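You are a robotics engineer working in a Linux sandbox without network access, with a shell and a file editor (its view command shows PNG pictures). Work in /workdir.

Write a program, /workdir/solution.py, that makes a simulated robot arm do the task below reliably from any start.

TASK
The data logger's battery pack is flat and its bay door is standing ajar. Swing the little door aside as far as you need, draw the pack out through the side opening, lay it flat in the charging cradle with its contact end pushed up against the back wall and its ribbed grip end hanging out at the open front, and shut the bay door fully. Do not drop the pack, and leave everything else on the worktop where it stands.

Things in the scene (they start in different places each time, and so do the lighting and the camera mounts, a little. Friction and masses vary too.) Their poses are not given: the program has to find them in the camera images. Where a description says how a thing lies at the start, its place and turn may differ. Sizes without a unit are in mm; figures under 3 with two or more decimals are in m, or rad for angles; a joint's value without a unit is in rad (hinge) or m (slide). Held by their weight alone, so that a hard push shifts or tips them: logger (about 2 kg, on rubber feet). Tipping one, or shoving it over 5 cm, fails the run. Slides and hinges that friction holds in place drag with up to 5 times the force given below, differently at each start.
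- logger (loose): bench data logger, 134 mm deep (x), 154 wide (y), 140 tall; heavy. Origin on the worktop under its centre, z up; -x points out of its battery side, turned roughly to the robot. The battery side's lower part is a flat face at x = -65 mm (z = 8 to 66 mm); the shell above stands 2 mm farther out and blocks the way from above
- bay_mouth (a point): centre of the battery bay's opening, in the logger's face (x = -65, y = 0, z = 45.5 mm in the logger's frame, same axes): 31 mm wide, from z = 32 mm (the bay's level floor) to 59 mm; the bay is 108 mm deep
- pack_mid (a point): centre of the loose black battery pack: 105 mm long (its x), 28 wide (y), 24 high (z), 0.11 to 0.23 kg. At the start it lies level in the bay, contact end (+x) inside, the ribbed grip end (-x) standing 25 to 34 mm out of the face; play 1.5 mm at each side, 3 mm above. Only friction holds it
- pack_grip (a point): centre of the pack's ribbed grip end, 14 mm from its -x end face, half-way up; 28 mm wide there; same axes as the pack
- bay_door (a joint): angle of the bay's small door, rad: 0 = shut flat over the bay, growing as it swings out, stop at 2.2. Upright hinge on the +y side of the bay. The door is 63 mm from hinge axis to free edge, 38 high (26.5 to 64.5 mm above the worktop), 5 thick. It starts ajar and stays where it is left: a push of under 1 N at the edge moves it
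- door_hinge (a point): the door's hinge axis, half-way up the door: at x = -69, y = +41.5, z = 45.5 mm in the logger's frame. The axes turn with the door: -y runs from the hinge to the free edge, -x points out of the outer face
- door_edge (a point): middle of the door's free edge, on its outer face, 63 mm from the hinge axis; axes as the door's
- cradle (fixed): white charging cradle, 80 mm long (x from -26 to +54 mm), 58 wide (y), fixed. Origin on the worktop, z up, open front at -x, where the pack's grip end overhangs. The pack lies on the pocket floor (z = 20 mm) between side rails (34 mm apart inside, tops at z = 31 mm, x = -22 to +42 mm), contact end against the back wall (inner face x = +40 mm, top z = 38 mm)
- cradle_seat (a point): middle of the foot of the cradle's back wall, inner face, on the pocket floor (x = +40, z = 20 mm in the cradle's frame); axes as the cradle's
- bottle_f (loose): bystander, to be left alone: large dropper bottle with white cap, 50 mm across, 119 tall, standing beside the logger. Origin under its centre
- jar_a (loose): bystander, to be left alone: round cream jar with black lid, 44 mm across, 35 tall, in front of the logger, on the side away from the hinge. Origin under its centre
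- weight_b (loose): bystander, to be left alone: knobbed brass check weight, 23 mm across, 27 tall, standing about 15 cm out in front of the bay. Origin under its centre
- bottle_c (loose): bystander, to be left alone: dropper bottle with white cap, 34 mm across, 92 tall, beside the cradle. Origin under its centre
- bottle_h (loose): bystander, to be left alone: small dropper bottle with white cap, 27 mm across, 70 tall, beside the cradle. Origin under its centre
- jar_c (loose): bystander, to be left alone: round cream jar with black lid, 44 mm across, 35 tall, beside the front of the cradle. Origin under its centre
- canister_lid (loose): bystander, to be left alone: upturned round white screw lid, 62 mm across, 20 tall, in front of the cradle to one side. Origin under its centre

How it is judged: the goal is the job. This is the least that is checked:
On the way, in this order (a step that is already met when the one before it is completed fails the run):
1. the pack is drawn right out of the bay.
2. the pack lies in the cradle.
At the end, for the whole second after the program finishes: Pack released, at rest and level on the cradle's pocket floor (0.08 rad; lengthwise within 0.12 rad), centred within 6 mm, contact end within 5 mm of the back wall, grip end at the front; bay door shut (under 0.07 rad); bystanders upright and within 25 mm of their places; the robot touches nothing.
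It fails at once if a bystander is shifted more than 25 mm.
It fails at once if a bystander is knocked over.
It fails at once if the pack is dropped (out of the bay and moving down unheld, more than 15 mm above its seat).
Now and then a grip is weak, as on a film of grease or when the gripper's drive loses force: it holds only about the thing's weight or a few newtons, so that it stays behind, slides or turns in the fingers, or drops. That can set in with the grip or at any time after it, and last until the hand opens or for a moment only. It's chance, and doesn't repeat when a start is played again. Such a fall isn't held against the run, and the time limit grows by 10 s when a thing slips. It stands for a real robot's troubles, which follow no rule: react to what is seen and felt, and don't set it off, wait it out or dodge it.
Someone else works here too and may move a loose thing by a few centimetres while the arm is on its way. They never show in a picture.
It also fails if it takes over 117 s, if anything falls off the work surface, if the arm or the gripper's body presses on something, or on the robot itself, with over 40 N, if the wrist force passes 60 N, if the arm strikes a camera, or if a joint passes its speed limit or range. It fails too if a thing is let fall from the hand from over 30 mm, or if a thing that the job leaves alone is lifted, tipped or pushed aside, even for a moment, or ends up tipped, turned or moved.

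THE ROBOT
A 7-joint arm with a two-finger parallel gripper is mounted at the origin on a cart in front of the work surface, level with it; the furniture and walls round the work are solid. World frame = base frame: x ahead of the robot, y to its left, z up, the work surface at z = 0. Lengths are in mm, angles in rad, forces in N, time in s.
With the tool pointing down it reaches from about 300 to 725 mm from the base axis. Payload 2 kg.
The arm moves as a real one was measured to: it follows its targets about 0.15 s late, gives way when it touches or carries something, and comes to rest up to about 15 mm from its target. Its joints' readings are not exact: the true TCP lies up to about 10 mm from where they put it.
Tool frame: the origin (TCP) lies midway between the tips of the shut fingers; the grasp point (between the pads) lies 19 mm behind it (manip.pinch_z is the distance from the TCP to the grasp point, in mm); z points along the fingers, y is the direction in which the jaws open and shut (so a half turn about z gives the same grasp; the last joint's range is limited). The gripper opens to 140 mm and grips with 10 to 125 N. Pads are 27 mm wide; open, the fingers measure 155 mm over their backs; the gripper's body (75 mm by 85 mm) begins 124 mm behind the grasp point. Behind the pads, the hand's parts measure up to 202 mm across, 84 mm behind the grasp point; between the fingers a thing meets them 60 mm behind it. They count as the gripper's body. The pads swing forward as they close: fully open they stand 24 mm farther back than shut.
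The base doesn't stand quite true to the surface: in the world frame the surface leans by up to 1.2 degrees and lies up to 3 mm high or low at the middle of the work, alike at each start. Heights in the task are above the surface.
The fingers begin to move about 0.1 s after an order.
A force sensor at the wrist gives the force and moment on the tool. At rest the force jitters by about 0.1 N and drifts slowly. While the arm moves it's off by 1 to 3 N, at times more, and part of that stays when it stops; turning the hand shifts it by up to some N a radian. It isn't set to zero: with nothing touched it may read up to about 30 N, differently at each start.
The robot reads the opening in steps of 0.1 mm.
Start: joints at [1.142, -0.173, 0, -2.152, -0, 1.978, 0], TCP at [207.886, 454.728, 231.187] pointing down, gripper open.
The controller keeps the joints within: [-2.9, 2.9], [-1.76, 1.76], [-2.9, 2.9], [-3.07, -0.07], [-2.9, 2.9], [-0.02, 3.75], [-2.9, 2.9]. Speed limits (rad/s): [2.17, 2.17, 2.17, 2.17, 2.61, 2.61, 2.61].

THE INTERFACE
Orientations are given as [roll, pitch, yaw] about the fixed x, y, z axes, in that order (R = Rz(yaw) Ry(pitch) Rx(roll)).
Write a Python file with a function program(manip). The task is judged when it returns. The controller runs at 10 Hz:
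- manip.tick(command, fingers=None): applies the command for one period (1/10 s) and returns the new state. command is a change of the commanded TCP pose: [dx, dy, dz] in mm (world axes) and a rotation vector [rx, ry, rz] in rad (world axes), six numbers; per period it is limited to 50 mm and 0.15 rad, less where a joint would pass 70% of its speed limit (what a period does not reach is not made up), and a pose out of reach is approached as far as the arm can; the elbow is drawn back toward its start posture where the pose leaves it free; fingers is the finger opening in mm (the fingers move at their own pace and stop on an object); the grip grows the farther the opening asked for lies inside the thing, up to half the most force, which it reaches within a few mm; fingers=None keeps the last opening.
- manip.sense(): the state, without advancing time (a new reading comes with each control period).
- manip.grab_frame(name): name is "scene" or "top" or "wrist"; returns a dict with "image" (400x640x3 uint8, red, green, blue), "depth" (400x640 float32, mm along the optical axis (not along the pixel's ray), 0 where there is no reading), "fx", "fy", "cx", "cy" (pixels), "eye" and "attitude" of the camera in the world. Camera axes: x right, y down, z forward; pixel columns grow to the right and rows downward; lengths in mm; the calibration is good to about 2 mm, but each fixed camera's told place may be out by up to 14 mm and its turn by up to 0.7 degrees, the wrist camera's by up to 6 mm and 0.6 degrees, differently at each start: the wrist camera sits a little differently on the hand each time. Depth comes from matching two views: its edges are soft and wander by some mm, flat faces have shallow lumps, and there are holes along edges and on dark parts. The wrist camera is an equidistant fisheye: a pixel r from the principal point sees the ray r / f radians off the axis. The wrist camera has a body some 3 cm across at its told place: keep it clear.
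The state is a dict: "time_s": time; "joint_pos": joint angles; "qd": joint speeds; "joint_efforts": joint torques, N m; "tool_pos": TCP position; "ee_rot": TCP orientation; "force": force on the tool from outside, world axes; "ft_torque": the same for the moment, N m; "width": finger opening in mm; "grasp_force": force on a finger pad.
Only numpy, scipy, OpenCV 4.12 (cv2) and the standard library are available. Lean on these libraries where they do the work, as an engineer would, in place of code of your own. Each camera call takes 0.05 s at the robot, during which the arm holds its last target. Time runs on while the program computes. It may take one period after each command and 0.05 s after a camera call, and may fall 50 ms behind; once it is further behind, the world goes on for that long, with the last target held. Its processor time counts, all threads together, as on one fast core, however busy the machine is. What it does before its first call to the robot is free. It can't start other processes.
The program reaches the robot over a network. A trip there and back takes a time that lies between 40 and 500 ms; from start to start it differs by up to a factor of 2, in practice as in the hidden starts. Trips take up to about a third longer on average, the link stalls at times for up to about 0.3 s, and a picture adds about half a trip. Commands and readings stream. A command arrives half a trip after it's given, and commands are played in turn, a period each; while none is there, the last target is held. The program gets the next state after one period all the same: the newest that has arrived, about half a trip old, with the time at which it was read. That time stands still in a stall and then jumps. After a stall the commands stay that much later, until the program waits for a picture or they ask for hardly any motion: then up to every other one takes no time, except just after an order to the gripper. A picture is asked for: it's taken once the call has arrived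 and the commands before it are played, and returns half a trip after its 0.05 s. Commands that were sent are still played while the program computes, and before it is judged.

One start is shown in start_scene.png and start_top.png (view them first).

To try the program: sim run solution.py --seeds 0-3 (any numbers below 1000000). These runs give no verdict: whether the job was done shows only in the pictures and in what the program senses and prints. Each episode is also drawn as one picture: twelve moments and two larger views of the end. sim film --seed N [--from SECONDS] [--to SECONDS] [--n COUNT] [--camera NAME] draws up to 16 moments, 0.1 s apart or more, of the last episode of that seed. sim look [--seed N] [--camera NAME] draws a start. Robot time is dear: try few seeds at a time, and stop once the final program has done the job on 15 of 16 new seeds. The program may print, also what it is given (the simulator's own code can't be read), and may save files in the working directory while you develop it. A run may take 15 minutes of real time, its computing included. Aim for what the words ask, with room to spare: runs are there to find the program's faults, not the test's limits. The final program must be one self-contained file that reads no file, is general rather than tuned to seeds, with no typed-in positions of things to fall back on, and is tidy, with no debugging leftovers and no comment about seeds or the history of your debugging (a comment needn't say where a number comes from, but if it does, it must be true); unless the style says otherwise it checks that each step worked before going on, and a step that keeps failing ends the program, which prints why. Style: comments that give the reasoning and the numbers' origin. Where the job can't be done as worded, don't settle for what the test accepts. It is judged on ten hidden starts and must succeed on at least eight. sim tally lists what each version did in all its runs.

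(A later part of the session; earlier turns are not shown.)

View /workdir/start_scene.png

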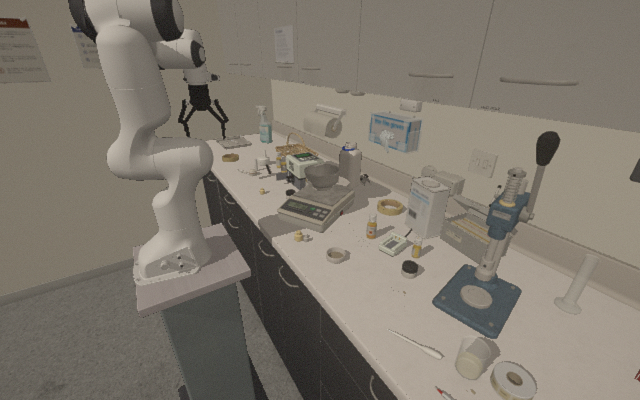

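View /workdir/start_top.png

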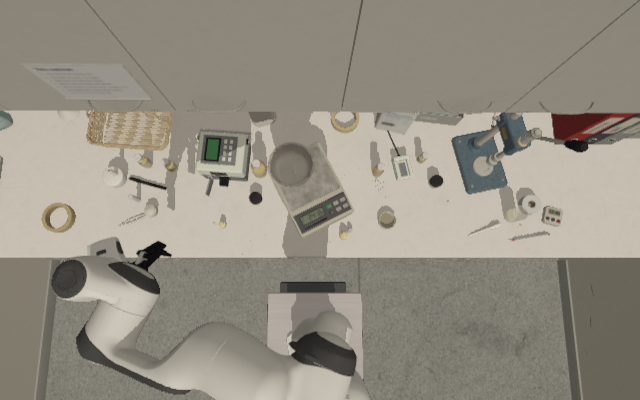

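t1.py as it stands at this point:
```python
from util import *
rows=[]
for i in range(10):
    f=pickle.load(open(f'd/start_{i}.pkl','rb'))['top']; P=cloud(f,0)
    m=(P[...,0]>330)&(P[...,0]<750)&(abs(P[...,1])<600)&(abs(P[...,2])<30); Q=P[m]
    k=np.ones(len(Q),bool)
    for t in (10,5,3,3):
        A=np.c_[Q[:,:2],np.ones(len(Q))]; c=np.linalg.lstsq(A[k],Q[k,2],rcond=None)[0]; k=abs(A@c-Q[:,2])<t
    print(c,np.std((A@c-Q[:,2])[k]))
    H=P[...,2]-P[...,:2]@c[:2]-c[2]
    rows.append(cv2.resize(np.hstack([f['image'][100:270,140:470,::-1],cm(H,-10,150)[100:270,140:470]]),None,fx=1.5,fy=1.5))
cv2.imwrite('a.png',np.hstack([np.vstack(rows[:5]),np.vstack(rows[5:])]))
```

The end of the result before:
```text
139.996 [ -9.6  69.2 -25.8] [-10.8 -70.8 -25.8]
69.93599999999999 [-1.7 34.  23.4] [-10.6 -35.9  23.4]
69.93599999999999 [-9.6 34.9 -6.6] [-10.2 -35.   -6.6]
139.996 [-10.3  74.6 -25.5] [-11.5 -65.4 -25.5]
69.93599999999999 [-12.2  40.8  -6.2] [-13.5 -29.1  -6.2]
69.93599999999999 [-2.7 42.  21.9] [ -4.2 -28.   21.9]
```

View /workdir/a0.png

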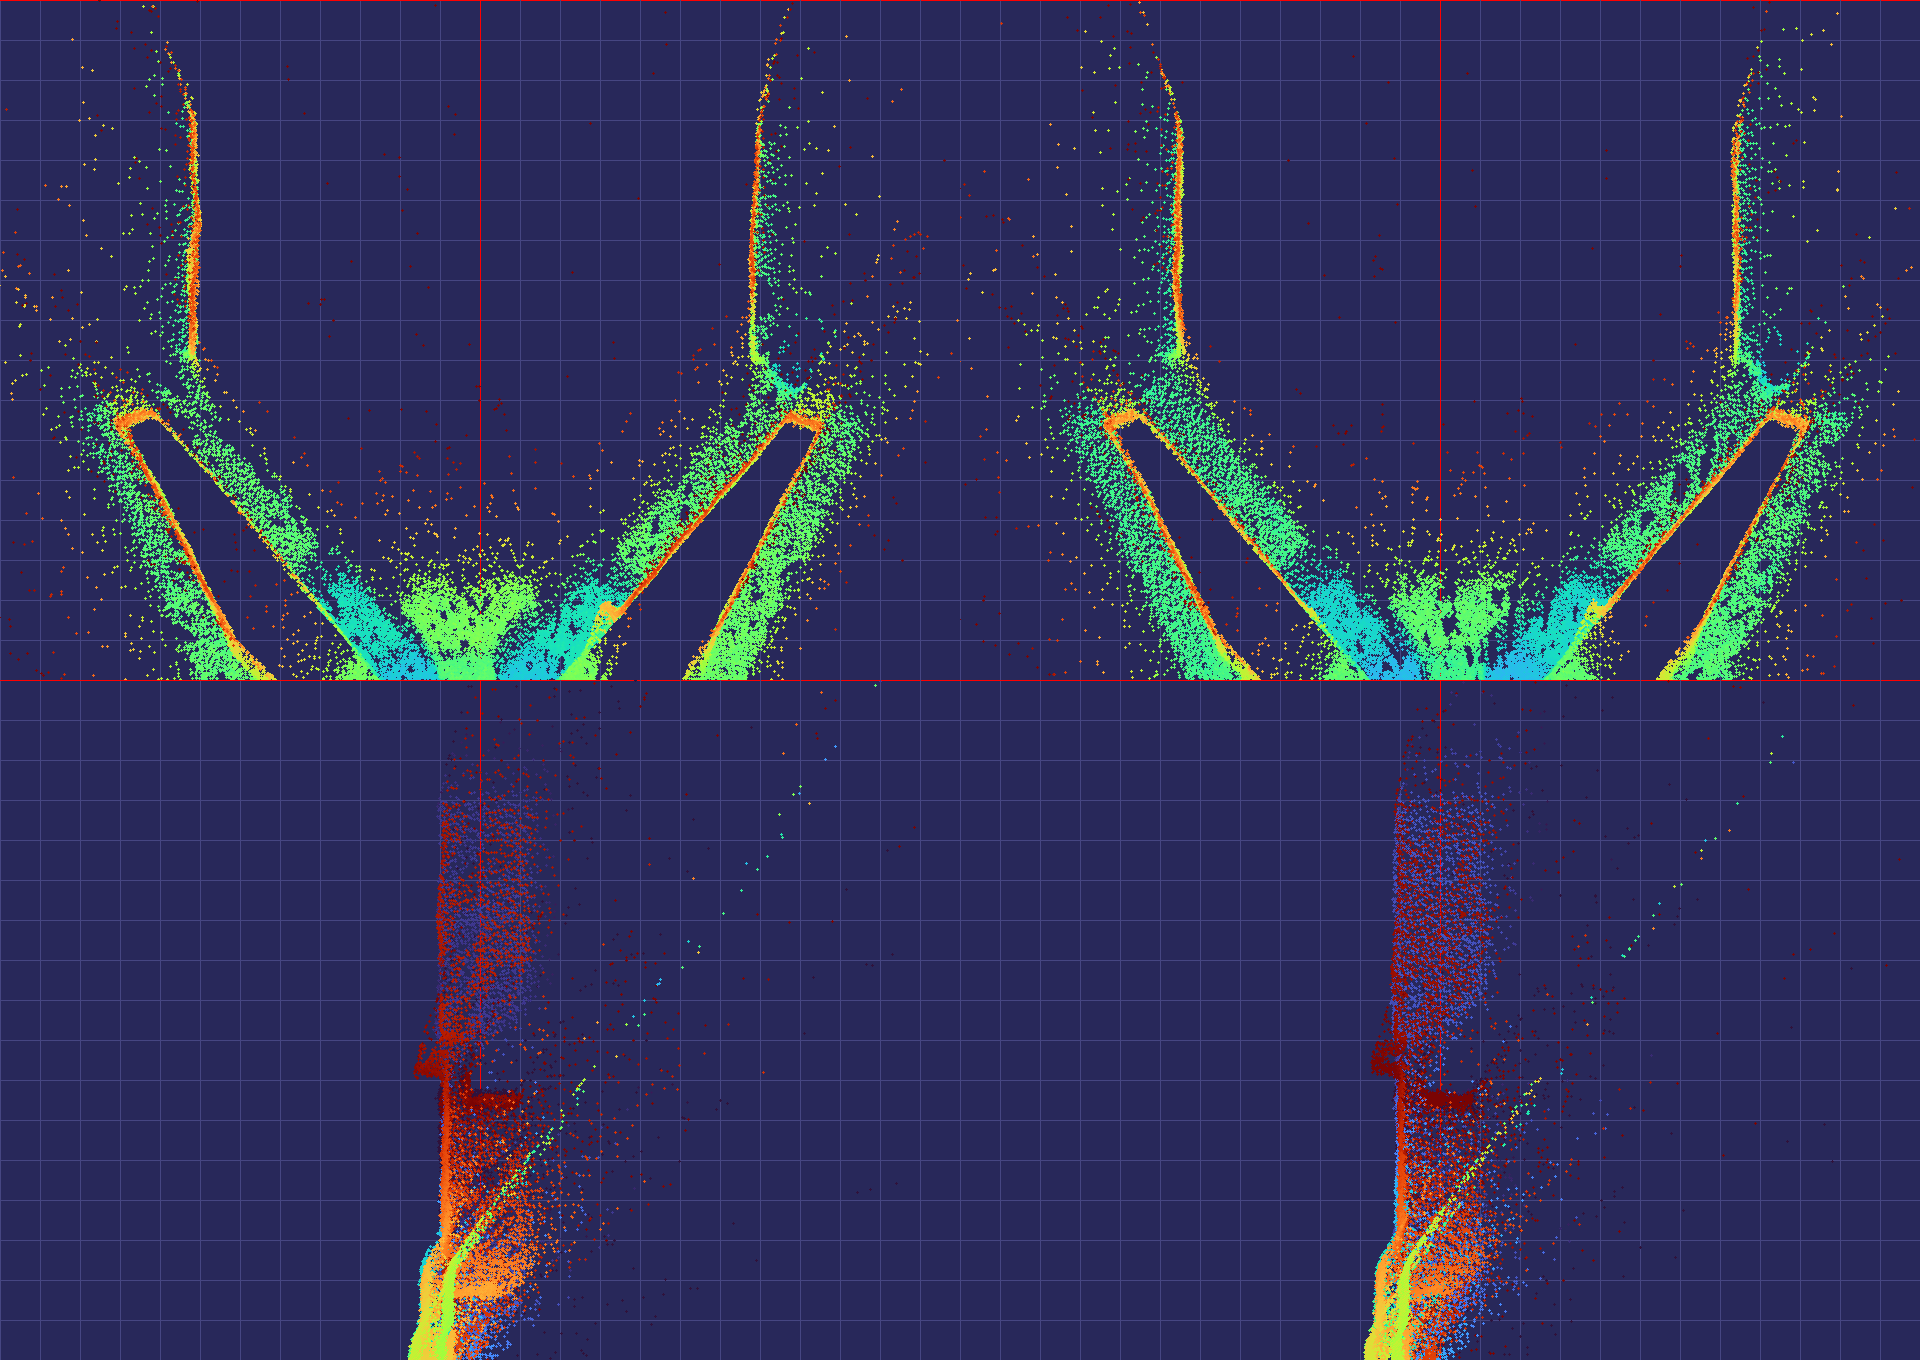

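```bash
cd /workdir; cat > p_head.py <<'E'
"""Move the data logger's battery pack into its cradle and shut the bay door.

The top camera finds logger and cradle roughly. Everything the hand touches is then measured
with the wrist camera, by fitting the task's stated dimensions to its depth points, so that the
errors of the joint readings cancel. Lengths are in mm, angles in rad, forces in N. A pose is a
4x4 matrix; object frames are those of the task description.
"""
from collections import deque

import cv2
import numpy as np
from scipy import ndimage, optimize
from scipy.spatial import cKDTree
from scipy.spatial.transform import Rotation, Slerp

# Dimensions from the task description.
PACK = np.array([105.0, 28.0, 24.0])
FACE_X, SHELL_X, LOGGER_WIDTH = -65.0, -67.0, 154.0
BAY_FLOOR = 32.0
HINGE = np.array([-69.0, 41.5])
DOOR_LENGTH = 63.0
WALL_X, POCKET_FLOOR = 40.0, 20.0
PAD_HALF_WIDTH = 13.5

# Solids as (low corner, high corner). The cradle's rails and wall are taken to end 1 to 2 mm
# inside its outline, as they do in the wrist pictures.
PACK_SOLID = [(-PACK / 2, PACK / 2)]
CRADLE_SOLID = [((-26, -29, -20), (54, 29, 20)), ((40, -27, 0), (52, 27, 38)),
                ((-22, 17, 0), (42, 28, 31)), ((-22, -28, 0), (42, -17, 31))]

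# The hand leans back by this much: enough to keep its body off the logger's shell and the
# wrist away from the wall cabinets. At 0.5 the arm folded up close to a singular posture.
LEAN = 0.25
JAWS_WIDE = 140.0
JAWS_AROUND = 42.0   # 7 mm beside the pack on each side, and about as much to the door's hinge
JAWS_GRIP = 20.0     # 8 mm inside the pack, which asks for the full grip
TIP_BELOW = 10.0     # TCP below the pack's axis: the pads cover nearly its whole height
DOOR_OPEN = 1.55     # from here on the door is no closer to the finger than its hinge is


class Failed(Exception):
    """A step cannot be completed; the message says why."""


# ---------------------------------------------------------------- geometry

def pose(xyz=(0, 0, 0), rpy=(0, 0, 0)):
    T = np.eye(4)
    T[:3, :3], T[:3, 3] = Rotation.from_euler("xyz", rpy).as_matrix(), xyz
    return T


def apply(T, points):
    return np.asarray(points, float) @ T[:3, :3].T + T[:3, 3]


def local(T, points):
    return (np.asarray(points, float) - T[:3, 3]) @ T[:3, :3]


def heading(T):
    return np.arctan2(T[1, 0], T[0, 0])


def shifted(T, offset):
    """T moved by a vector given in world axes."""
    return pose(offset) @ T


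def hand(frame, xyz, lean=LEAN):
    """Tool pose at xyz in a frame: jaws along its y, fingers down and leaning toward its +x."""
    return frame @ pose(xyz, (np.pi, -lean, 0))


def within(points, low, high):
    return np.all((points > low) & (points < high), axis=-1)


def thinned(points, count):
    return points[::max(1, len(points) // count)]


def middle(values):
    """Centre of a spread of values, ignoring a few strays at either end."""
    return np.percentile(values, [2, 98]).mean()


def surface_distance(points, solid):
    """Signed distance from points to a union of boxes."""
    distances = []
    for low, high in solid:
        out = np.maximum(np.subtract(low, points), points - high)
        distances.append(np.linalg.norm(np.maximum(out, 0), axis=1) + np.minimum(out.max(1), 0))
    return np.min(distances, axis=0)


def fit_solid(points, solid, start, free, scales=(5.0, 1.2)):
    """Fit a solid to points by moving it along the axes `free` (0-2 shifts, 3-5 turns).

    The loss narrows from a wide catch to the depth noise (0.8 mm on the worktop).
    Returns the pose and the share of points that lie on the solid.
    """
    points = local(start, thinned(points, 900))

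    def change(values):
        full = np.zeros(6)
        full[list(free)] = values
        return pose(full[:3], full[3:] / 50)   # turns count as mm at a 50 mm lever

    def residual(values):
        return surface_distance(local(change(values), points), solid)

    values = np.zeros(len(free))
    for scale in scales:
        values = optimize.least_squares(residual, values, loss="cauchy", f_scale=scale,
                                        ftol=1e-4, max_nfev=20).x
    return start @ change(values), np.mean(abs(residual(values)) < 2.5)


# ---------------------------------------------------------------- pictures

def camera_points(frame, fisheye):
    """The depth image as points in camera axes, NaN where there is no reading."""
    rows, cols = frame["depth"].shape
    x, y = np.meshgrid((np.arange(cols, dtype=np.float32) - frame["cx"]) / frame["fx"],
                       (np.arange(rows, dtype=np.float32) - frame["cy"]) / frame["fy"])
    if fisheye:
        angle = np.hypot(x, y) + 1e-6
        stretch = np.tan(angle) / angle
        x, y = x * stretch, y * stretch
    depth = np.where(frame["depth"] > 0, frame["depth"], np.nan)
    return np.dstack([x * depth, y * depth, depth])


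class View:
    """World points of one picture, their colours, and the worktop as this picture shows it."""

    def __init__(self, points, colours):
        self.points, self.colours = points, colours
        # Lean and camera errors together put the worktop up to about 35 mm from z = 0.
        flat = thinned(points[abs(points[:, 2]) < 40], 3000)
        if len(flat) < 300:
            raise Failed("the worktop is not in the picture")
        design = np.c_[flat[:, :2], np.ones(len(flat))]
        keep = np.ones(len(flat), bool)
        for band in (12, 6, 4, 3, 2):
            self.plane = np.linalg.lstsq(design[keep], flat[keep, 2], rcond=None)[0]
            keep = abs(design @ self.plane - flat[:, 2]) < band
        self.heights = self.height(points)

    def height(self, points):
        return points[..., 2] - points[..., :2] @ self.plane[:2] - self.plane[2]

    def standing(self, xy, yaw):
        """The pose of a frame that stands on the worktop at xy."""
        a, b, c = self.plane
        lean = pose((xy[0], xy[1], a * xy[0] + b * xy[1] + c), (b, -a, 0))
        return lean @ pose(rpy=(0, 0, yaw))

    def restood(self, T):
        return self.standing(T[:2, 3], heading(T))


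def top_view(manip):
    frame = manip.grab_frame("top")
    points = apply(pose(frame["eye"], frame["attitude"]), camera_points(frame, False))
    # What the arm can reach, below the arm itself and the wall cabinets.
    keep = within(points, (280, -750, -45), (800, 750, 210))
    return View(points[keep], frame["image"][keep].astype(float)), keep


def blobs(view, pixels, chosen, opening):
    """Masks over the view's points, one for each connected patch of the chosen ones."""
    image = np.zeros(pixels.shape, np.uint8)
    image[pixels] = chosen
    image = cv2.medianBlur(image, 3)
    image = cv2.morphologyEx(image, cv2.MORPH_OPEN, np.ones((opening, opening), np.uint8))
    count, labels = cv2.connectedComponents(image)
    labels = labels[pixels]
    return [labels == i for i in range(1, count)]


def outline(points):
    """Centre, length, width and direction (within a quarter turn of +x) of a patch's outline."""
    centre, (length, width), degrees = cv2.minAreaRect(points[:, :2].astype(np.float32))
    if length < width:
        length, width, degrees = width, length, degrees + 90
    return np.array(centre), length, width, (np.radians(degrees) + np.pi / 2) % np.pi - np.pi / 2


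def spot_logger(view, pixels):
    """The logger from above: the flat top, 140 high, that carries a green display."""
    red, green, blue = view.colours.T
    display = green > 1.25 * np.maximum(red, blue)
    tops = blobs(view, pixels, abs(view.heights - 138) < 12, 7)
    top = max(tops, key=lambda mask: display[mask].sum(), default=None)
    if top is None or display[top].sum() < 20:
        raise Failed("the top camera shows no logger")
    centre, _, _, yaw = outline(view.points[top])
    # The battery side faces the robot, which settles the outline's quarter turns.
    return view.standing(centre, (yaw + np.pi / 4) % (np.pi / 2) - np.pi / 4)


def spot_cradle(view, pixels):
    """The cradle from above: the pale patch nearest to 80 x 58, at the height of its rails."""
    found = []
    for mask in blobs(view, pixels, view.heights > 13, 3):
        if mask.sum() < 100 or np.median(view.colours[mask]) < 90:
            continue
        centre, length, width, yaw = outline(view.points[mask])
        misfit = (abs(length - 84) + abs(width - 61)   # soft depth edges add 3 to 4 mm
                  + 2 * abs(np.percentile(view.heights[mask], 80) - 27))
        found.append((misfit, *centre, yaw))
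    if not found or min(found)[0] > 42:
        raise Failed("the top camera shows no cradle")
    _, x, y, yaw = min(found)
    return view.standing((x, y), yaw) @ pose((-14, 0, 0))   # the origin is 14 before the middle


class WristCamera:
    """The wrist camera, with its mounting error measured on the fully open fingers."""

    def __init__(self, manip):
        self.manip = manip
        state, frame = manip.sense(), manip.grab_frame("wrist")
        tool = pose(state["tool_pos"], state["ee_rot"])
        self.told = np.linalg.inv(tool) @ pose(frame["eye"], frame["attitude"])
        points = apply(self.told, camera_points(frame, True)).reshape(-1, 3)
        points = points[within(points, (-25, -110, -135), (20, 110, -40))]
        # Three faces of each finger fix the three shifts. Their places in the tool frame were
        # read off wrist pictures: the pad's inner face, the finger's side toward the camera
        # (x = -10.5) and the underside of the knuckle (z = -103).
        pads = [points[within(points, (-4, y - 12, -82), (10, y + 12, -52))] for y in (-70, 70)]
        dy = np.mean([np.median(pad[:, 1]) for pad in pads])
        points[:, 1] -= dy
        sides = [points[within(points, (-20, y - 25, -125), (-2, y + 25, -60)), 0] for y in (-75, 75)]
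        left, right = [np.median(x[x < np.percentile(x, 25) + 2]) for x in sides]
        points[:, 0] -= (left + right) / 2 + 10.5
        points[:, 1] = abs(points[:, 1])
        dz = np.median(points[within(points, (-3, 78, -113), (8, 85, -93)), 2]) + 103
        error = np.array([(left + right) / 2 + 10.5, dy, dz])
        if not np.linalg.norm(error) < 12:   # 6 mm and 0.6 degrees are allowed for; catches NaN
            raise Failed("the wrist camera does not show the fingers where they must be")
        self.mount = pose(-error) @ self.told

    def look(self):
        """A view without the hand's own parts; `tool` is the TCP pose it was taken from."""
        frame = self.manip.grab_frame("wrist")
        tool = pose(frame["eye"], frame["attitude"]) @ np.linalg.inv(self.told)
        window = np.s_[:, 90:570]   # 43 degrees to either side of the fingers
        depth = np.where(frame["depth"] > 0, frame["depth"], np.inf).astype(np.float32)
        # Depth is smeared across silhouettes; drop points 4 % behind a neighbouring pixel.
        solid = (depth < 1.04 * cv2.erode(depth, np.ones((3, 3), np.uint8)))[window]
        points = apply(self.mount, camera_points(frame, True)[window][solid])
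        half = self.manip.sense()["width"] / 2
        fingers = (points[:, 2] < 4) & (abs(points[:, 0]) < 24) & (abs(points[:, 1]) > half - 2.5)
        keep = ~fingers & ~within(points, (-50, -130, -250), (50, 130, -60)) & (points[:, 2] < 400)
        view = View(apply(tool, points[keep]), frame["image"][window][solid][keep].astype(float))
        view.tool = tool
        return view


def measure_logger(view, guess):
    """The logger's pose from its battery side, or None; the guess may be 60 mm and 0.4 out."""
    frame = view.restood(guess)
    points = local(frame, view.points)
    points = points[within(points, (-135, -150, 14), (5, 150, 112))]
    points[:, 0] += np.where(points[:, 2] > 68, FACE_X - SHELL_X, 0)   # shell into the face's plane
    shell = thinned(points[points[:, 2] > 74], 1500)
    if len(shell) < 200:
        return None
    # The upright plane with the most points, searched above the door and the pack.
    votes = []
    for yaw in np.arange(-0.4, 0.41, 0.02):
        counts, edges = np.histogram(shell[:, :2] @ (np.cos(yaw), np.sin(yaw)), 100, (-165, 35))
        counts = counts[1:] + counts[:-1]
        votes.append((counts.max(), yaw, edges[counts.argmax() + 1]))
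    _, yaw, x = max(votes)
    turn = pose(rpy=(0, 0, yaw)) @ pose((x - FACE_X, 0, 0))
    for band in (4, 2.5):
        face = local(turn, points)
        face = face[abs(face[:, 0] - FACE_X) < band]
        slope, x = np.polyfit(face[:, 1], face[:, 0], 1)
        turn = turn @ pose((x - FACE_X, 0, 0)) @ pose(rpy=(0, 0, -slope))
    # Sideways, the logger is centred on the stretch of that plane that is filled with points.
    across = face[face[:, 2] > 74, 1]
    across = across[abs(across - np.median(across)) < 100]
    low, high = np.percentile(across, [1, 99])
    if abs(high - low - (LOGGER_WIDTH - 15)) > 18:   # the shell's rounded corners take about 15
        return None
    return frame @ turn @ pose((0, (low + high) / 2, 0))


def door_point(angle, along, out=0.0):
    """Logger-frame xy of a point `along` the door from its hinge, `out` toward its outer side."""
    sin, cos = np.sin(angle), np.cos(angle)
    return HINGE + along * np.array([-sin, -cos]) + out * np.array([-cos, sin])


def measure_door(view, logger):
    """The door's angle: the direction from the hinge in which its top edge lies, or None."""
    points = local(logger, view.points)
    points = points[within(points, (-140, -30, 59), (FACE_X - 2.5, 90, 67))]   # above the pack
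    x, y = (points[:, :2] - HINGE).T
    radius, bearing = np.hypot(x, y), np.arctan2(-x, -y) % (2 * np.pi)
    bearing[bearing > 4] -= 2 * np.pi
    outer = (radius > 28) & (radius < DOOR_LENGTH)
    radius, bearing = radius[outer], bearing[outer]
    angles = np.arange(-0.04, 2.3, 0.02)
    on_door = abs(bearing - angles[:, None]) * radius < 4   # half its thickness, plus noise
    best = on_door[on_door.sum(1).argmax()]
    return np.median(bearing[best]) if best.sum() >= 25 else None


def measure_pack_end(view, frame, floor, x_range):
    """The pose of a pack lying along the frame's x on a floor, from its grip end, or None."""
    points = local(frame, view.points)
    top = floor + PACK[2]
    dark = view.colours.max(1) < 110
    slab = points[dark & within(points, (x_range[0], -21, top - 5), (x_range[1], 21, top + 2))]
    if len(slab) < 60:
        return None
    # The door may cross this height beside the pack, so only the middle strip sets the end.
    strip = slab[abs(slab[:, 1] + 4) < 6]
    if len(strip) < 25:
        return None
    start = frame @ pose((np.percentile(strip[:, 0], 10) + PACK[0] / 2, 0, top - PACK[2] / 2))
    return start
E
cat > p_arm.py <<'E'


# ---------------------------------------------------------------- motion

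class Arm:
    """Streams poses to the controller and trims away what joint friction leaves unreached.

    Only position is trimmed. The wrist sticks within about 0.03 rad of its target, which the
    job tolerates, and correcting that made the TCP hunt by up to 10 mm.
    """

    LAG = 7      # periods from a command to the reading that shows it: a round trip plus the arm
    GAIN = 0.2   # share of the position error taken up each period; slow enough for that lag

    def __init__(self, manip):
        self.manip, self.state = manip, manip.sense()
        self.goal, self.sent = self.tool, self.tool
        self.trim = np.zeros(3)
        self.trail = deque([self.goal] * self.LAG, self.LAG)
        self.forces = deque([self.state["force"]] * 3, 3)
        self.zero = self.state["force"]
        self.jaws = JAWS_WIDE
        self.focus = np.zeros(3)   # the point, in the tool frame, whose position is trimmed
        self.watch = None          # called after each period; may raise

    @property
    def tool(self):
        return pose(self.state["tool_pos"], self.state["ee_rot"])

    @property
    def force(self):
        """Force since the last tare; the median of three readings rejects jolts."""
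        return np.median(self.forces, axis=0) - self.zero

    def tare(self):
        self.zero = np.mean(self.forces, axis=0)

    def error(self):
        return apply(self.goal, self.focus) - apply(self.tool, self.focus)

    def step(self, goal, trim=None):
        """One period toward `goal`. `trim` is a 3x3 projection on the directions to trim.

        The error is taken to the nearest point of the recent path, so lag is not mistaken for it.
        """
        self.goal = goal
        self.trail.append(goal)
        if trim is not None:
            path = ndimage.zoom([apply(T, self.focus) for T in self.trail], (8, 1), order=1,
                                mode="nearest")
            errors = path - apply(self.tool, self.focus)
            error = errors[np.linalg.norm(errors, axis=1).argmin()]
            self.trim += self.GAIN * trim @ np.clip(error, -6, 6)
            self.trim = np.clip(self.trim, -30, 30)
        target = shifted(goal, self.trim)
        turn = Rotation.from_matrix(target[:3, :3] @ self.sent[:3, :3].T).as_rotvec()
        self.state = self.manip.tick(np.r_[target[:3, 3] - self.sent[:3, 3], turn], self.jaws)
        self.sent = target
        self.forces.append(self.state["force"])
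        if self.watch:
            self.watch()

    def wait(self, periods, trim=None):
        for _ in range(periods):
            self.step(self.goal, trim)

    def move(self, *waypoints, speed=200.0, trim=None, until=None):
        """Follow waypoints with rounded corners. Returns False if `until()` cut it short."""
        poses = [self.goal, *waypoints]
        places = np.array([T[:3, 3] for T in poses])
        turns = Rotation.from_matrix([T[:3, :3] for T in poses])
        # 0.8 rad/s keeps the wrist joints under half of their speed limit.
        spans = np.maximum(np.linalg.norm(np.diff(places, axis=0), axis=1) / speed,
                           (turns[1:] * turns[:-1].inv()).magnitude() / 0.8)
        knots = np.r_[0, np.cumsum(spans + 1e-3)]
        ramp = 2 if speed > 100 else 1   # periods on either side over which the path is smoothed
        times = np.linspace(0, knots[-1], int(np.ceil(knots[-1] / 0.1)) + 1)
        times = np.pad(times, ramp, mode="edge")[1:]
        path = np.c_[[np.interp(times, knots, axis) for axis in places.T] + [times]].T
        path = ndimage.uniform_filter1d(path, 2 * ramp + 1, axis=0, mode="nearest")
        attitudes = Slerp(knots, turns)(np.clip(path[:, 3], 0, knots[-1])).as_matrix()
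        for place, attitude in zip(path[:, :3], attitudes):
            goal = np.eye(4)
            goal[:3, :3], goal[:3, 3] = attitude, place
            if speed > 100:
                self.trim *= 0.8   # friction acts differently after a fast move
            self.step(goal, trim)
            if until and until():
                return False
        return True

    def settle(self, tolerance=1.5, trim=np.eye(3), until=None, patience=30):
        """Hold the goal until the arm has come to it. Returns False if it does not."""
        close = 0
        for _ in range(patience):
            there = np.linalg.norm(trim @ self.error()) < tolerance
            self.step(self.goal, None if there else trim)
            close = close + 1 if there else 0
            if until and until():
                return False
            if close >= 3:
                return True
        return False

    def pressed(self, limit):
        """A stop condition: the force has grown by more than `limit`."""
        return lambda: np.linalg.norm(self.force) > limit

    def set_jaws(self, opening):
        """Order an opening and wait until the fingers reach it or stop on something."""
        self.jaws = opening
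        widths = deque(maxlen=3)
        for period in range(25):
            self.wait(1)
            widths.append(self.state["width"])
            if abs(widths[-1] - opening) < 1 or (period > self.LAG and np.ptp(widths) < 0.3):
                return
E
cat > p_try.py <<'E'

def program(manip):
    def say(*a): print('%.1f'%arm.state['time_s'],*a,'e',arm.error().round(1),'F',arm.force.round(1),'M',arm.state['ft_torque'].round(3),'w',round(arm.state['width'],1),round(arm.state['grasp_force'],1))
    def P(T): return np.r_[T[:3,3],heading(T)].round(2)
    I=np.eye(3)
    cam=WristCamera(manip); arm=Arm(manip)
    print('cal',(cam.mount-cam.told)[:3,3].round(1))
    top,px=top_view(manip); L=spot_logger(top,px); C=spot_cradle(top,px); say(P(L),P(C))
    def look_logger(L,at=(-135,0,120)):
        arm.jaws=JAWS_WIDE; arm.move(hand(L,at),speed=250); arm.wait(3)
        v=cam.look(); L=measure_logger(v,L); a=measure_door(v,L); p=measure_pack_end(v,L,BAY_FLOOR,(-110,-69)); say('logger',P(L),a,p is not None and local(L,p[:3,3]).round(1)); return L,a,p
    L,a,p=look_logger(L)
    if a<DOOR_OPEN:
        end=local(L,p[:3,3])[0]-52.5; e=door_point(a,63)
        x=min(end-19,max(e[0]+2,-125)); y=min(e[1],35)-18
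        arm.jaws=0; arm.move(hand(L,(x,y,85))); arm.settle(3); arm.tare(); say('over door')
        arm.move(hand(L,(x,y,48)),speed=50,trim=I,until=arm.pressed(7)); say('down')
        arm.move(hand(L,(-126,37,48)),speed=45,trim=I,until=arm.pressed(14)); arm.settle(2.5,patience=14); say('opened')
        arm.move(hand(L,(-130,22,55)),hand(L,(-130,10,85)),speed=100)
        L,a,p=look_logger(L,(-125,0,95))
    end=local(L,p[:3,3])[0]-52.5
    gx=FACE_X-4-13.1
    arm.jaws=JAWS_AROUND; arm.wait(4)
    arm.move(hand(L,(gx-25,0,80))); arm.settle(2); v=cam.look(); arm.tare()
    arm.move(hand(L,(gx-8,0,40)),speed=50,trim=I,until=arm.pressed(7))
    arm.move(hand(L,(gx,0,34)),speed=25,trim=I,until=arm.pressed(7)); say('at', arm.settle(1.5)); say()
    arm.set_jaws(JAWS_GRIP); say('grip'); G=np.linalg.inv(arm.tool)@p; v=cam.look()
    d=105-(FACE_X-end)+14
    arm.move(shifted(arm.goal,L[:3,:3]@(-d,0,1.5)),speed=45,until=arm.pressed(20)); say('drawn'); arm.wait(6); say(local(L,arm.tool[:3,3]).round(1))
    v=cam.look()
    a=shifted(arm.goal,(0,0,90)); b=hand(C,(-20,0,125)); m=b.copy(); m[0,3]=a[0,3]
    arm.move(a,m,b,speed=200); arm.wait(4); say('over cradle')
    def cradle(C,free):
        v=cam.look(); C=v.restood(C); q=local(C,v.points); k=within(q,(-60,-55,6),(80,55,42))&(v.colours.max(1)>85)
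        C,sh=fit_solid(v.points[k],CRADLE_SOLID,C,free); say('cradle',P(C),sh,k.sum()); return C
    C=cradle(C,(0,1,5))
    Gi=np.linalg.inv(G); arm.focus=apply(G,(15,0,0))
    def put(x,z): return C@pose((WALL_X-52.5+x,0,32+z))@Gi
    arm.move(put(15,32),speed=100); arm.settle(3); C=cradle(C,(0,1))
    arm.move(put(-9,17),speed=60,trim=I); say(arm.settle(1)); arm.tare(); say()
    up=C[:3,2]; fw=C[:3,0]
    r=arm.move(put(-9,-10),speed=18,trim=I-np.outer(up,up),until=lambda: arm.force@up>3.5); say('down',r,local(C,apply(arm.tool@G,(0,0,0))).round(1))
    arm.wait(5); say(local(C,apply(arm.tool@G,(0,0,0))).round(1))
    arm.move(shifted(arm.goal,up*4),speed=40); 
    r=arm.move(shifted(arm.goal,fw*30),speed=18,until=lambda: arm.force@fw<-7); say('fw',r,local(C,apply(arm.tool@G,(0,0,0))).round(1))
    arm.wait(5); say(local(C,apply(arm.tool@G,(0,0,0))).round(1))
    arm.move(shifted(arm.goal,-fw*6),speed=40); arm.wait(5); say(local(C,apply(arm.tool@G,(0,0,0))).round(1))
    arm.set_jaws(JAWS_AROUND+4); arm.focus=np.zeros(3); say('released')
    arm.move(hand(C,(-75,0,60)),speed=80); arm.jaws=80; arm.move(hand(C,(-85,0,120))); arm.wait(2); v=cam.look()
    b=hand(L,(-135,0,120)); m=arm.goal.copy(); m[0,3]=b[0,3]; arm.move(m,b,speed=250)
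    L,a,p=look_logger(L)
    arm.jaws=0; s=door_point(a,50,20)
    arm.move(hand(L,(*s,85))); arm.settle(3); arm.tare()
    arm.move(hand(L,(*s,48)),speed=50,trim=I,until=arm.pressed(7)); say('behind')
    arm.move(*[hand(L,(*door_point(t,52,18),48)) for t in np.linspace(a,0.1,10)],speed=50,trim=I,until=arm.pressed(14)); say('swung')
    fw=L[:3,0]
    r=arm.move(hand(L,(-70,-11,48)),speed=12,trim=I-np.outer(fw,fw),until=lambda: arm.force@fw<-7); say('shut',r,local(L,arm.tool[:3,3]).round(1))
    arm.wait(4); say(local(L,arm.tool[:3,3]).round(1))
    arm.move(hand(L,(-110,-11,55)),speed=100)
    L,a,p=look_logger(L)
E
cat > harness.py <<'E'

import pickle as _pk, os as _os, time as _t
_program=program
class _Rec:
    def __init__(s,m): s.m=m; s.log=[]; s.fr=[]; s.pinch_z=m.pinch_z
    def sense(s): return s.m.sense()
    def tick(s,c,f=None):
        r=s.m.tick(c,f); s.log.append((np.array(c),f,r)); return r
    def grab_frame(s,n):
        f=s.m.grab_frame(n); s.fr.append((n,f,s.m.sense(),len(s.log))); return f
def program(manip):
    r=_Rec(manip); name='d/r_%d.pkl'%(_t.time_ns()//1000000%10**8)
    try: _program(r)
    finally:
        _pk.dump((r.log,r.fr),open(name,'wb')); print(name)
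E
cat p_head.py p_arm.py p_try.py harness.py > dev.py; python3 - <<'E'
import pickle,numpy as np
from dev import *
class M:
    def __init__(s,d): s.d=d
    def sense(s): return s.d['s']
    def grab_frame(s,n): return s.d[n]
import time
for i in range(10):
    m=M(pickle.load(open(f'd/start_{i}.pkl','rb'))); t=time.time()
    v,px=top_view(m); L=spot_logger(v,px); C=spot_cradle(v,px); print(L[:3,3].round(),round(heading(L),2),C[:3,3].round(),round(heading(C),2),time.time()-t)
    if i<2:
        c=WristCamera(m); print((c.mount-c.told)[:3,3]); t=time.time(); c.look(); print(time.time()-t)
E
```

```text
[546. 386.  -8.] -0.17 [ 565. -267.    0.] 0.01 0.0228121280670166
[-1.77683607  1.7424734   1.37055548]
0.014497041702270508
[ 516. -212.  -17.] 0.27 [571. 366. -21.] 0.05 0.018953561782836914
[-0.5033071  -4.19368168  1.49941564]
0.015671491622924805
[597. 347.   1.] -0.26 [ 505. -335.    8.] -0.22 0.0180361270904541
[ 567. -254.   14.] 0.05 [491. 381.  -0.] -0.06 0.017583847045898438
[594. 334. -20.] -0.2 [ 539. -314.  -11.] -0.16 0.017590999603271484
[ 534. -334.   -8.] -0.08 [561. 351. -18.] -0.21 0.017513275146484375
[536. 381.  -8.] -0.02 [ 614. -317.    7.] -0.09 0.01702880859375
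[ 563. -251.    3.] -0.1 [547. 345.  -5.] 0.22 0.01728224754333496
[ 575. -234.    2.] -0.17 [613. 356.  -7.] -0.08 0.017249107360839844
[565. 360.   1.] 0.16 [ 568. -333.   11.] -0.0 0.01788163185119629
/workdir/dev.py:253: RuntimeWarning: overflow encountered in multiply
  solid = (depth < 1.04 * cv2.erode(depth, np.ones((3, 3), np.uint8)))[window]
```

```bash
cd /workdir; python3 - <<'E'
s=open('p_head.py').read()
s=s.replace('frame["depth"], np.inf).astype','frame["depth"], 1e4).astype')
s=s.replace('solid = (depth < 1.04 * cv2.erode(depth, np.ones((3, 3), np.uint8)))[window]','solid = (depth < np.minimum(1.04 * cv2.erode(depth, np.ones((3, 3), np.uint8)), 900))[window]')
open('p_head.py','w').write(s)
E
cat p_head.py p_arm.py p_try.py harness.py > dev.py; sim run dev.py --seeds 0-1
```

```text
seed 0: ran (65.37 s, 0.11 s of it while the program computed)
  peaks (forces smoothed over 0.04 s; joint_speed as a share of its limit): {'wrist_N': 18.49, 'joint_speed': 0.64}
  printed:
    cal [-1.7  1.7  1.6]
    0.3 [ 5.4770e+02  3.8702e+02 -8.7500e+00 -1.9000e-01] [ 5.6399e+02 -2.6504e+02  4.1000e-01  4.0000e-02] e [0. 0. 0.] F [0. 0. 0.] M [ 0.213 -0.275 -0.099] w 140.0 0.0
    3.1 logger [ 5.4886e+02  3.8721e+02  3.0400e+00 -2.4000e-01] 1.0822736571882468 [-37.8   0.   44. ] e [12.5  5.7 -0.7] F [ 4.9 -4.6  0.8] M [ 0.248  0.353 -0.025] w 140.0 0.0
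    7.1 over door e [-2.   0.3  2.4] F [0. 0. 0.] M [ 0.313  0.443 -0.016] w 0.0 0.0
    8.1 down e [  5.8   4.4 -18.6] F [-0.1 -0.3 -0.1] M [ 0.327  0.455 -0.011] w 0.0 0.0
    10.7 opened e [-0.7 -6.5  4. ] F [ 0.2 -0.3  0.2] M [ 0.286  0.499 -0.017] w -0.0 0.0
    12.2 logger [ 5.4868e+02  3.8697e+02  3.0300e+00 -2.4000e-01] 1.7695326793703878 [-38.4  -0.   44. ] e [-2.4 -7.6  6.3] F [-0.1 -0.2  0.1] M [ 0.278  0.519 -0.009] w 103.7 0.0
    21.6 at False e [ 3.8  1.7 -1.8] F [-0.   0.1 -0.2] M [ 0.335  0.476 -0.006] w 42.0 0.0
    21.6 e [ 3.8  1.7 -1.8] F [-0.   0.1 -0.2] M [ 0.335  0.476 -0.006] w 42.0 0.0
    22.5 grip e [ 3.9  0.  -2. ] F [-0.4 -0.   1.3] M [ 0.237  0.506 -0.081] w 24.1 62.1
    25.2 drawn e [-16.2   4.4  -0.3] F [ 0.7 -1.   0.7] M [-0.021  0.046 -0.123] w 24.1 62.1
    25.8 [-183.3   -1.4   35.4] e [5.1 0.2 2.6] F [-0.1 -0.1 -1.7] M [ 0.368  0.711 -0.019] w 24.1 61.8
    31.8 over cradle e [ 22.6 -13.8  -1. ] F [ 0.7  1.7 -2. ] M [-0.054  0.719 -0.043] w 24.1 61.9
    31.8 cradle [ 5.628e+02 -2.700e+02  8.050e+00  1.200e-01] 0.9764705882352941 2379 e [ 22.6 -13.8  -1. ] F [ 0.7  1.7 -2. ] M [-0.054  0.719 -0.043] w 24.1 61.9
    36.4 cradle [ 5.6261e+02 -2.6874e+02  1.0020e+01  1.2000e-01] 0.7287784679089027 483 e [ 1.3 -1.   1. ] F [-0.4  1.9 -2. ] M [ 0.025  0.684 -0.038] w 24.1 61.8
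    40.6 False e [ 0.  -0.2 -1.1] F [-0.2  1.9 -1.7] M [ 0.03   0.681 -0.046] w 24.1 61.8
    40.6 e [ 0.  -0.2 -1.1] F [-0. -0.  0.] M [ 0.03   0.681 -0.046] w 24.1 61.8
    42.4 down True [-23.5  -0.1  32.6] e [  2.    0.1 -10.4] F [-0.2 -0.1  1.1] M [ 0.101  0.514 -0.021] w 24.1 62.1
    42.9 [-20.5  -1.6  31.8] e [-1.1  1.2 -9.7] F [-1.   0.3  4.5] M [0.173 0.457 0.002] w 24.1 62.3
    44.5 fw False [-18.6  -1.7  32.2] e [16.2  3.4 -6.1] F [-8.3 -0.1  4.6] M [ 0.087  3.187 -0.088] w 24.1 62.6
    45.0 [-18.5  -2.   31.9] e [16.1  3.6 -5.7] F [-14.7  -0.1   7.6] M [ 0.039  4.665 -0.129] w 24.1 63.0
    45.9 [-18.7  -2.2  31.9] e [10.3  3.2 -5.7] F [-11.8   0.5   6.6] M [0.239 3.639 0.014] w 24.1 62.8
    46.4 released e [ 3.2  1.5 -8.1] F [-2.1  0.2  1.5] M [ 0.105  0.37  -0.031] w 45.9 0.0
    52.9 logger [ 5.5997e+02  3.8032e+02  3.1000e+00 -1.4000e-01] 1.7735661360210608 False e [ 1.4 -2.1  7.3] F [ 0.5 -1.7  1.7] M [ 0.259  0.451 -0.014] w 140.0 0.0
    57.1 behind e [  0.6   0.9 -14.4] F [-0.   0.4 -0.1] M [ 0.304  0.494 -0.007] w 0.0 0.0
    59.3 swung e [ 15.  -10.2  -3.5] F [-0.2  1.4 -0. ] M [0.682 0.635 0.081] w -0.0 0.4
    61.4 shut True [-89.  -12.8  47.5] e [19.1 -0.7  0.8] F [-3.3 -0.7  2.6] M [-0.136  1.635 -0.244] w 0.0 2.1
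    61.8 [-88.8 -12.7  47.5] e [18.8 -0.8  0.7] F [-6.2 -1.8  4.1] M [-0.521  2.24  -0.399] w 0.0 3.0
    63.5 logger [ 5.5848e+02  3.8180e+02  3.2900e+00 -1.3000e-01] 0.03986430184196505 [-21.3   0.   44. ] e [-6.9 -4.8  6.5] F [-0.2  0.1  0.8] M [ 0.238  0.554 -0.01 ] w 140.0 0.0
    d/r_14058029.pkl
seed 1: ran (55.28 s, 0.15 s of it while the program computed)
  peaks (forces smoothed over 0.04 s; joint_speed as a share of its limit): {'wrist_N': 59.46, 'joint_speed': 0.35}
  printed:
    cal [-0.5 -4.2  1.4]
    0.3 [ 5.1507e+02 -2.1384e+02 -1.7020e+01  2.4000e-01] [ 5.7112e+02  3.6634e+02 -2.1010e+01 -2.0000e-02] e [0. 0. 0.] F [0. 0. 0.] M [-0.091  0.033 -0.112] w 140.0 0.0
    4.5 logger [ 5.2757e+02 -2.3029e+02  9.6800e+00  2.6000e-01] 1.6386881312447121 [-45.7  -0.   44. ] e [ 11.7 -16.1  -5.1] F [-3.6 -1.5 -0.3] M [-0.238  0.657 -0.195] w 140.0 0.0
    14.1 at False e [ -1.7   4.1 -12.8] F [-29.5   3.6  51.2] M [0.714 5.714 0.05 ] w 42.0 28.0
    14.1 e [ -1.7   4.1 -12.8] F [-29.5   3.6  51.2] M [0.714 5.714 0.05 ] w 42.0 28.0
    14.9 grip e [ -8.8   9.2 -14.5] F [-19.9  -1.7  41.9] M [-0.957  3.159 -0.406] w 21.2 38.2
    15.5 drawn e [-10.2   8.8 -14.4] F [-19.8  -1.7  41.7] M [-0.909  3.124 -0.393] w 21.2 38.2
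    16.2 [-80.8 -11.7  51.7] e [-10.2   8.9 -14.4] F [-19.3  -1.2  41.6] M [-0.743  2.964 -0.34 ] w 21.2 38.2
    21.7 over cradle e [ 4.9  0.1 -0.1] F [-0.3  0.5  0. ] M [ 0.044  0.598 -0.17 ] w 20.0 0.0
    21.7 cradle [ 5.8015e+02  3.4813e+02  3.8300e+00 -3.0000e-02] 0.8778877887788779 3633 e [ 4.9  0.1 -0.1] F [-0.3  0.5  0. ] M [ 0.044  0.598 -0.17 ] w 20.0 0.0
    25.8 cradle [ 5.7839e+02  3.4920e+02  3.5600e+00 -3.0000e-02] 0.9502712477396021 3316 e [1.6 1.1 0.8] F [-0.8  0.8  0. ] M [ 0.256  0.758 -0.166] w 20.0 0.0
    30.0 False e [ 2.   0.5 -1.9] F [-1.   0.7  0.1] M [ 0.246  0.749 -0.171] w 20.0 0.0
    30.0 e [ 2.   0.5 -1.9] F [-0. -0. -0.] M [ 0.246  0.749 -0.171] w 20.0 0.0
    31.8 down True [-22.2   0.9  29. ] e [ 0.7 -1.1 -6.8] F [-0.3  0.   0.1] M [ 0.233  0.738 -0.161] w 20.0 0.0
    32.3 [-21.4   0.6  22.3] e [-0.1 -0.7 -0.1] F [-0.  -0.1 -0.1] M [ 0.228  0.742 -0.167] w 20.0 0.0
    34.6 fw True [ 2.7  2.8 27.9] e [ 5.8 -2.9 -1.8] F [-0.1 -0.1  0.1] M [ 0.228  0.763 -0.168] w 20.0 0.0
    35.1 [ 9.6  3.9 27.7] e [-1.2 -3.7 -1.7] F [-0.  -0.3  0.1] M [ 0.223  0.758 -0.165] w 20.0 0.0
    36.0 [ 9.1  4.4 27.2] e [-6.7 -4.1 -1.3] F [-0.3 -0.   0.1] M [ 0.219  0.78  -0.179] w 20.0 0.0
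    36.6 released e [-6.2 -4.7 -0.9] F [-0.2 -0.1  0. ] M [ 0.223  0.774 -0.171] w 46.0 0.0
    43.1 logger [ 5.4072e+02 -2.2829e+02  9.7500e+00  2.0000e-01] 1.6801424847154482 [-34.5  -0.   44. ] e [-0.4 -5.   0. ] F [ 0.9 -0.8 -0.1] M [-0.082  0.678 -0.167] w 140.0 0.0
    47.0 behind e [  0.1  -0.4 -16.3] F [0.1 0.2 0.1] M [-0.067  0.66  -0.164] w 0.0 0.0
    49.1 swung e [16.3 -5.2 -0.5] F [-1.3  2.4  0.2] M [0.693 1.184 0.051] w -0.0 1.0
    51.2 shut False [-84.  -12.3  47.3] e [13.4  4.1  0.6] F [-6.6 -5.   0.9] M [-1.842  3.231 -0.642] w 0.0 4.4
    51.6 [-80.1  -9.8  47.4] e [10.1  0.9  0.6] F [-7.6 -4.7  0.3] M [-1.664  3.106 -0.6  ] w 0.0 4.1
    53.3 logger [ 5.4481e+02 -2.2496e+02  1.0150e+01  1.9000e-01] 0.04027976570964202 [-20.9  -0.   44. ] e [-17.4   3.4  12.5] F [-0.3 -0.   0.3] M [-0.044  0.72  -0.174] w 139.0 0.0
    d/r_14058041.pkl
seed 0 drawn, picture: /workdir/pics/film_16_0.png
seed 1 drawn, picture: /workdir/pics/film_16_1.png
2 run
```

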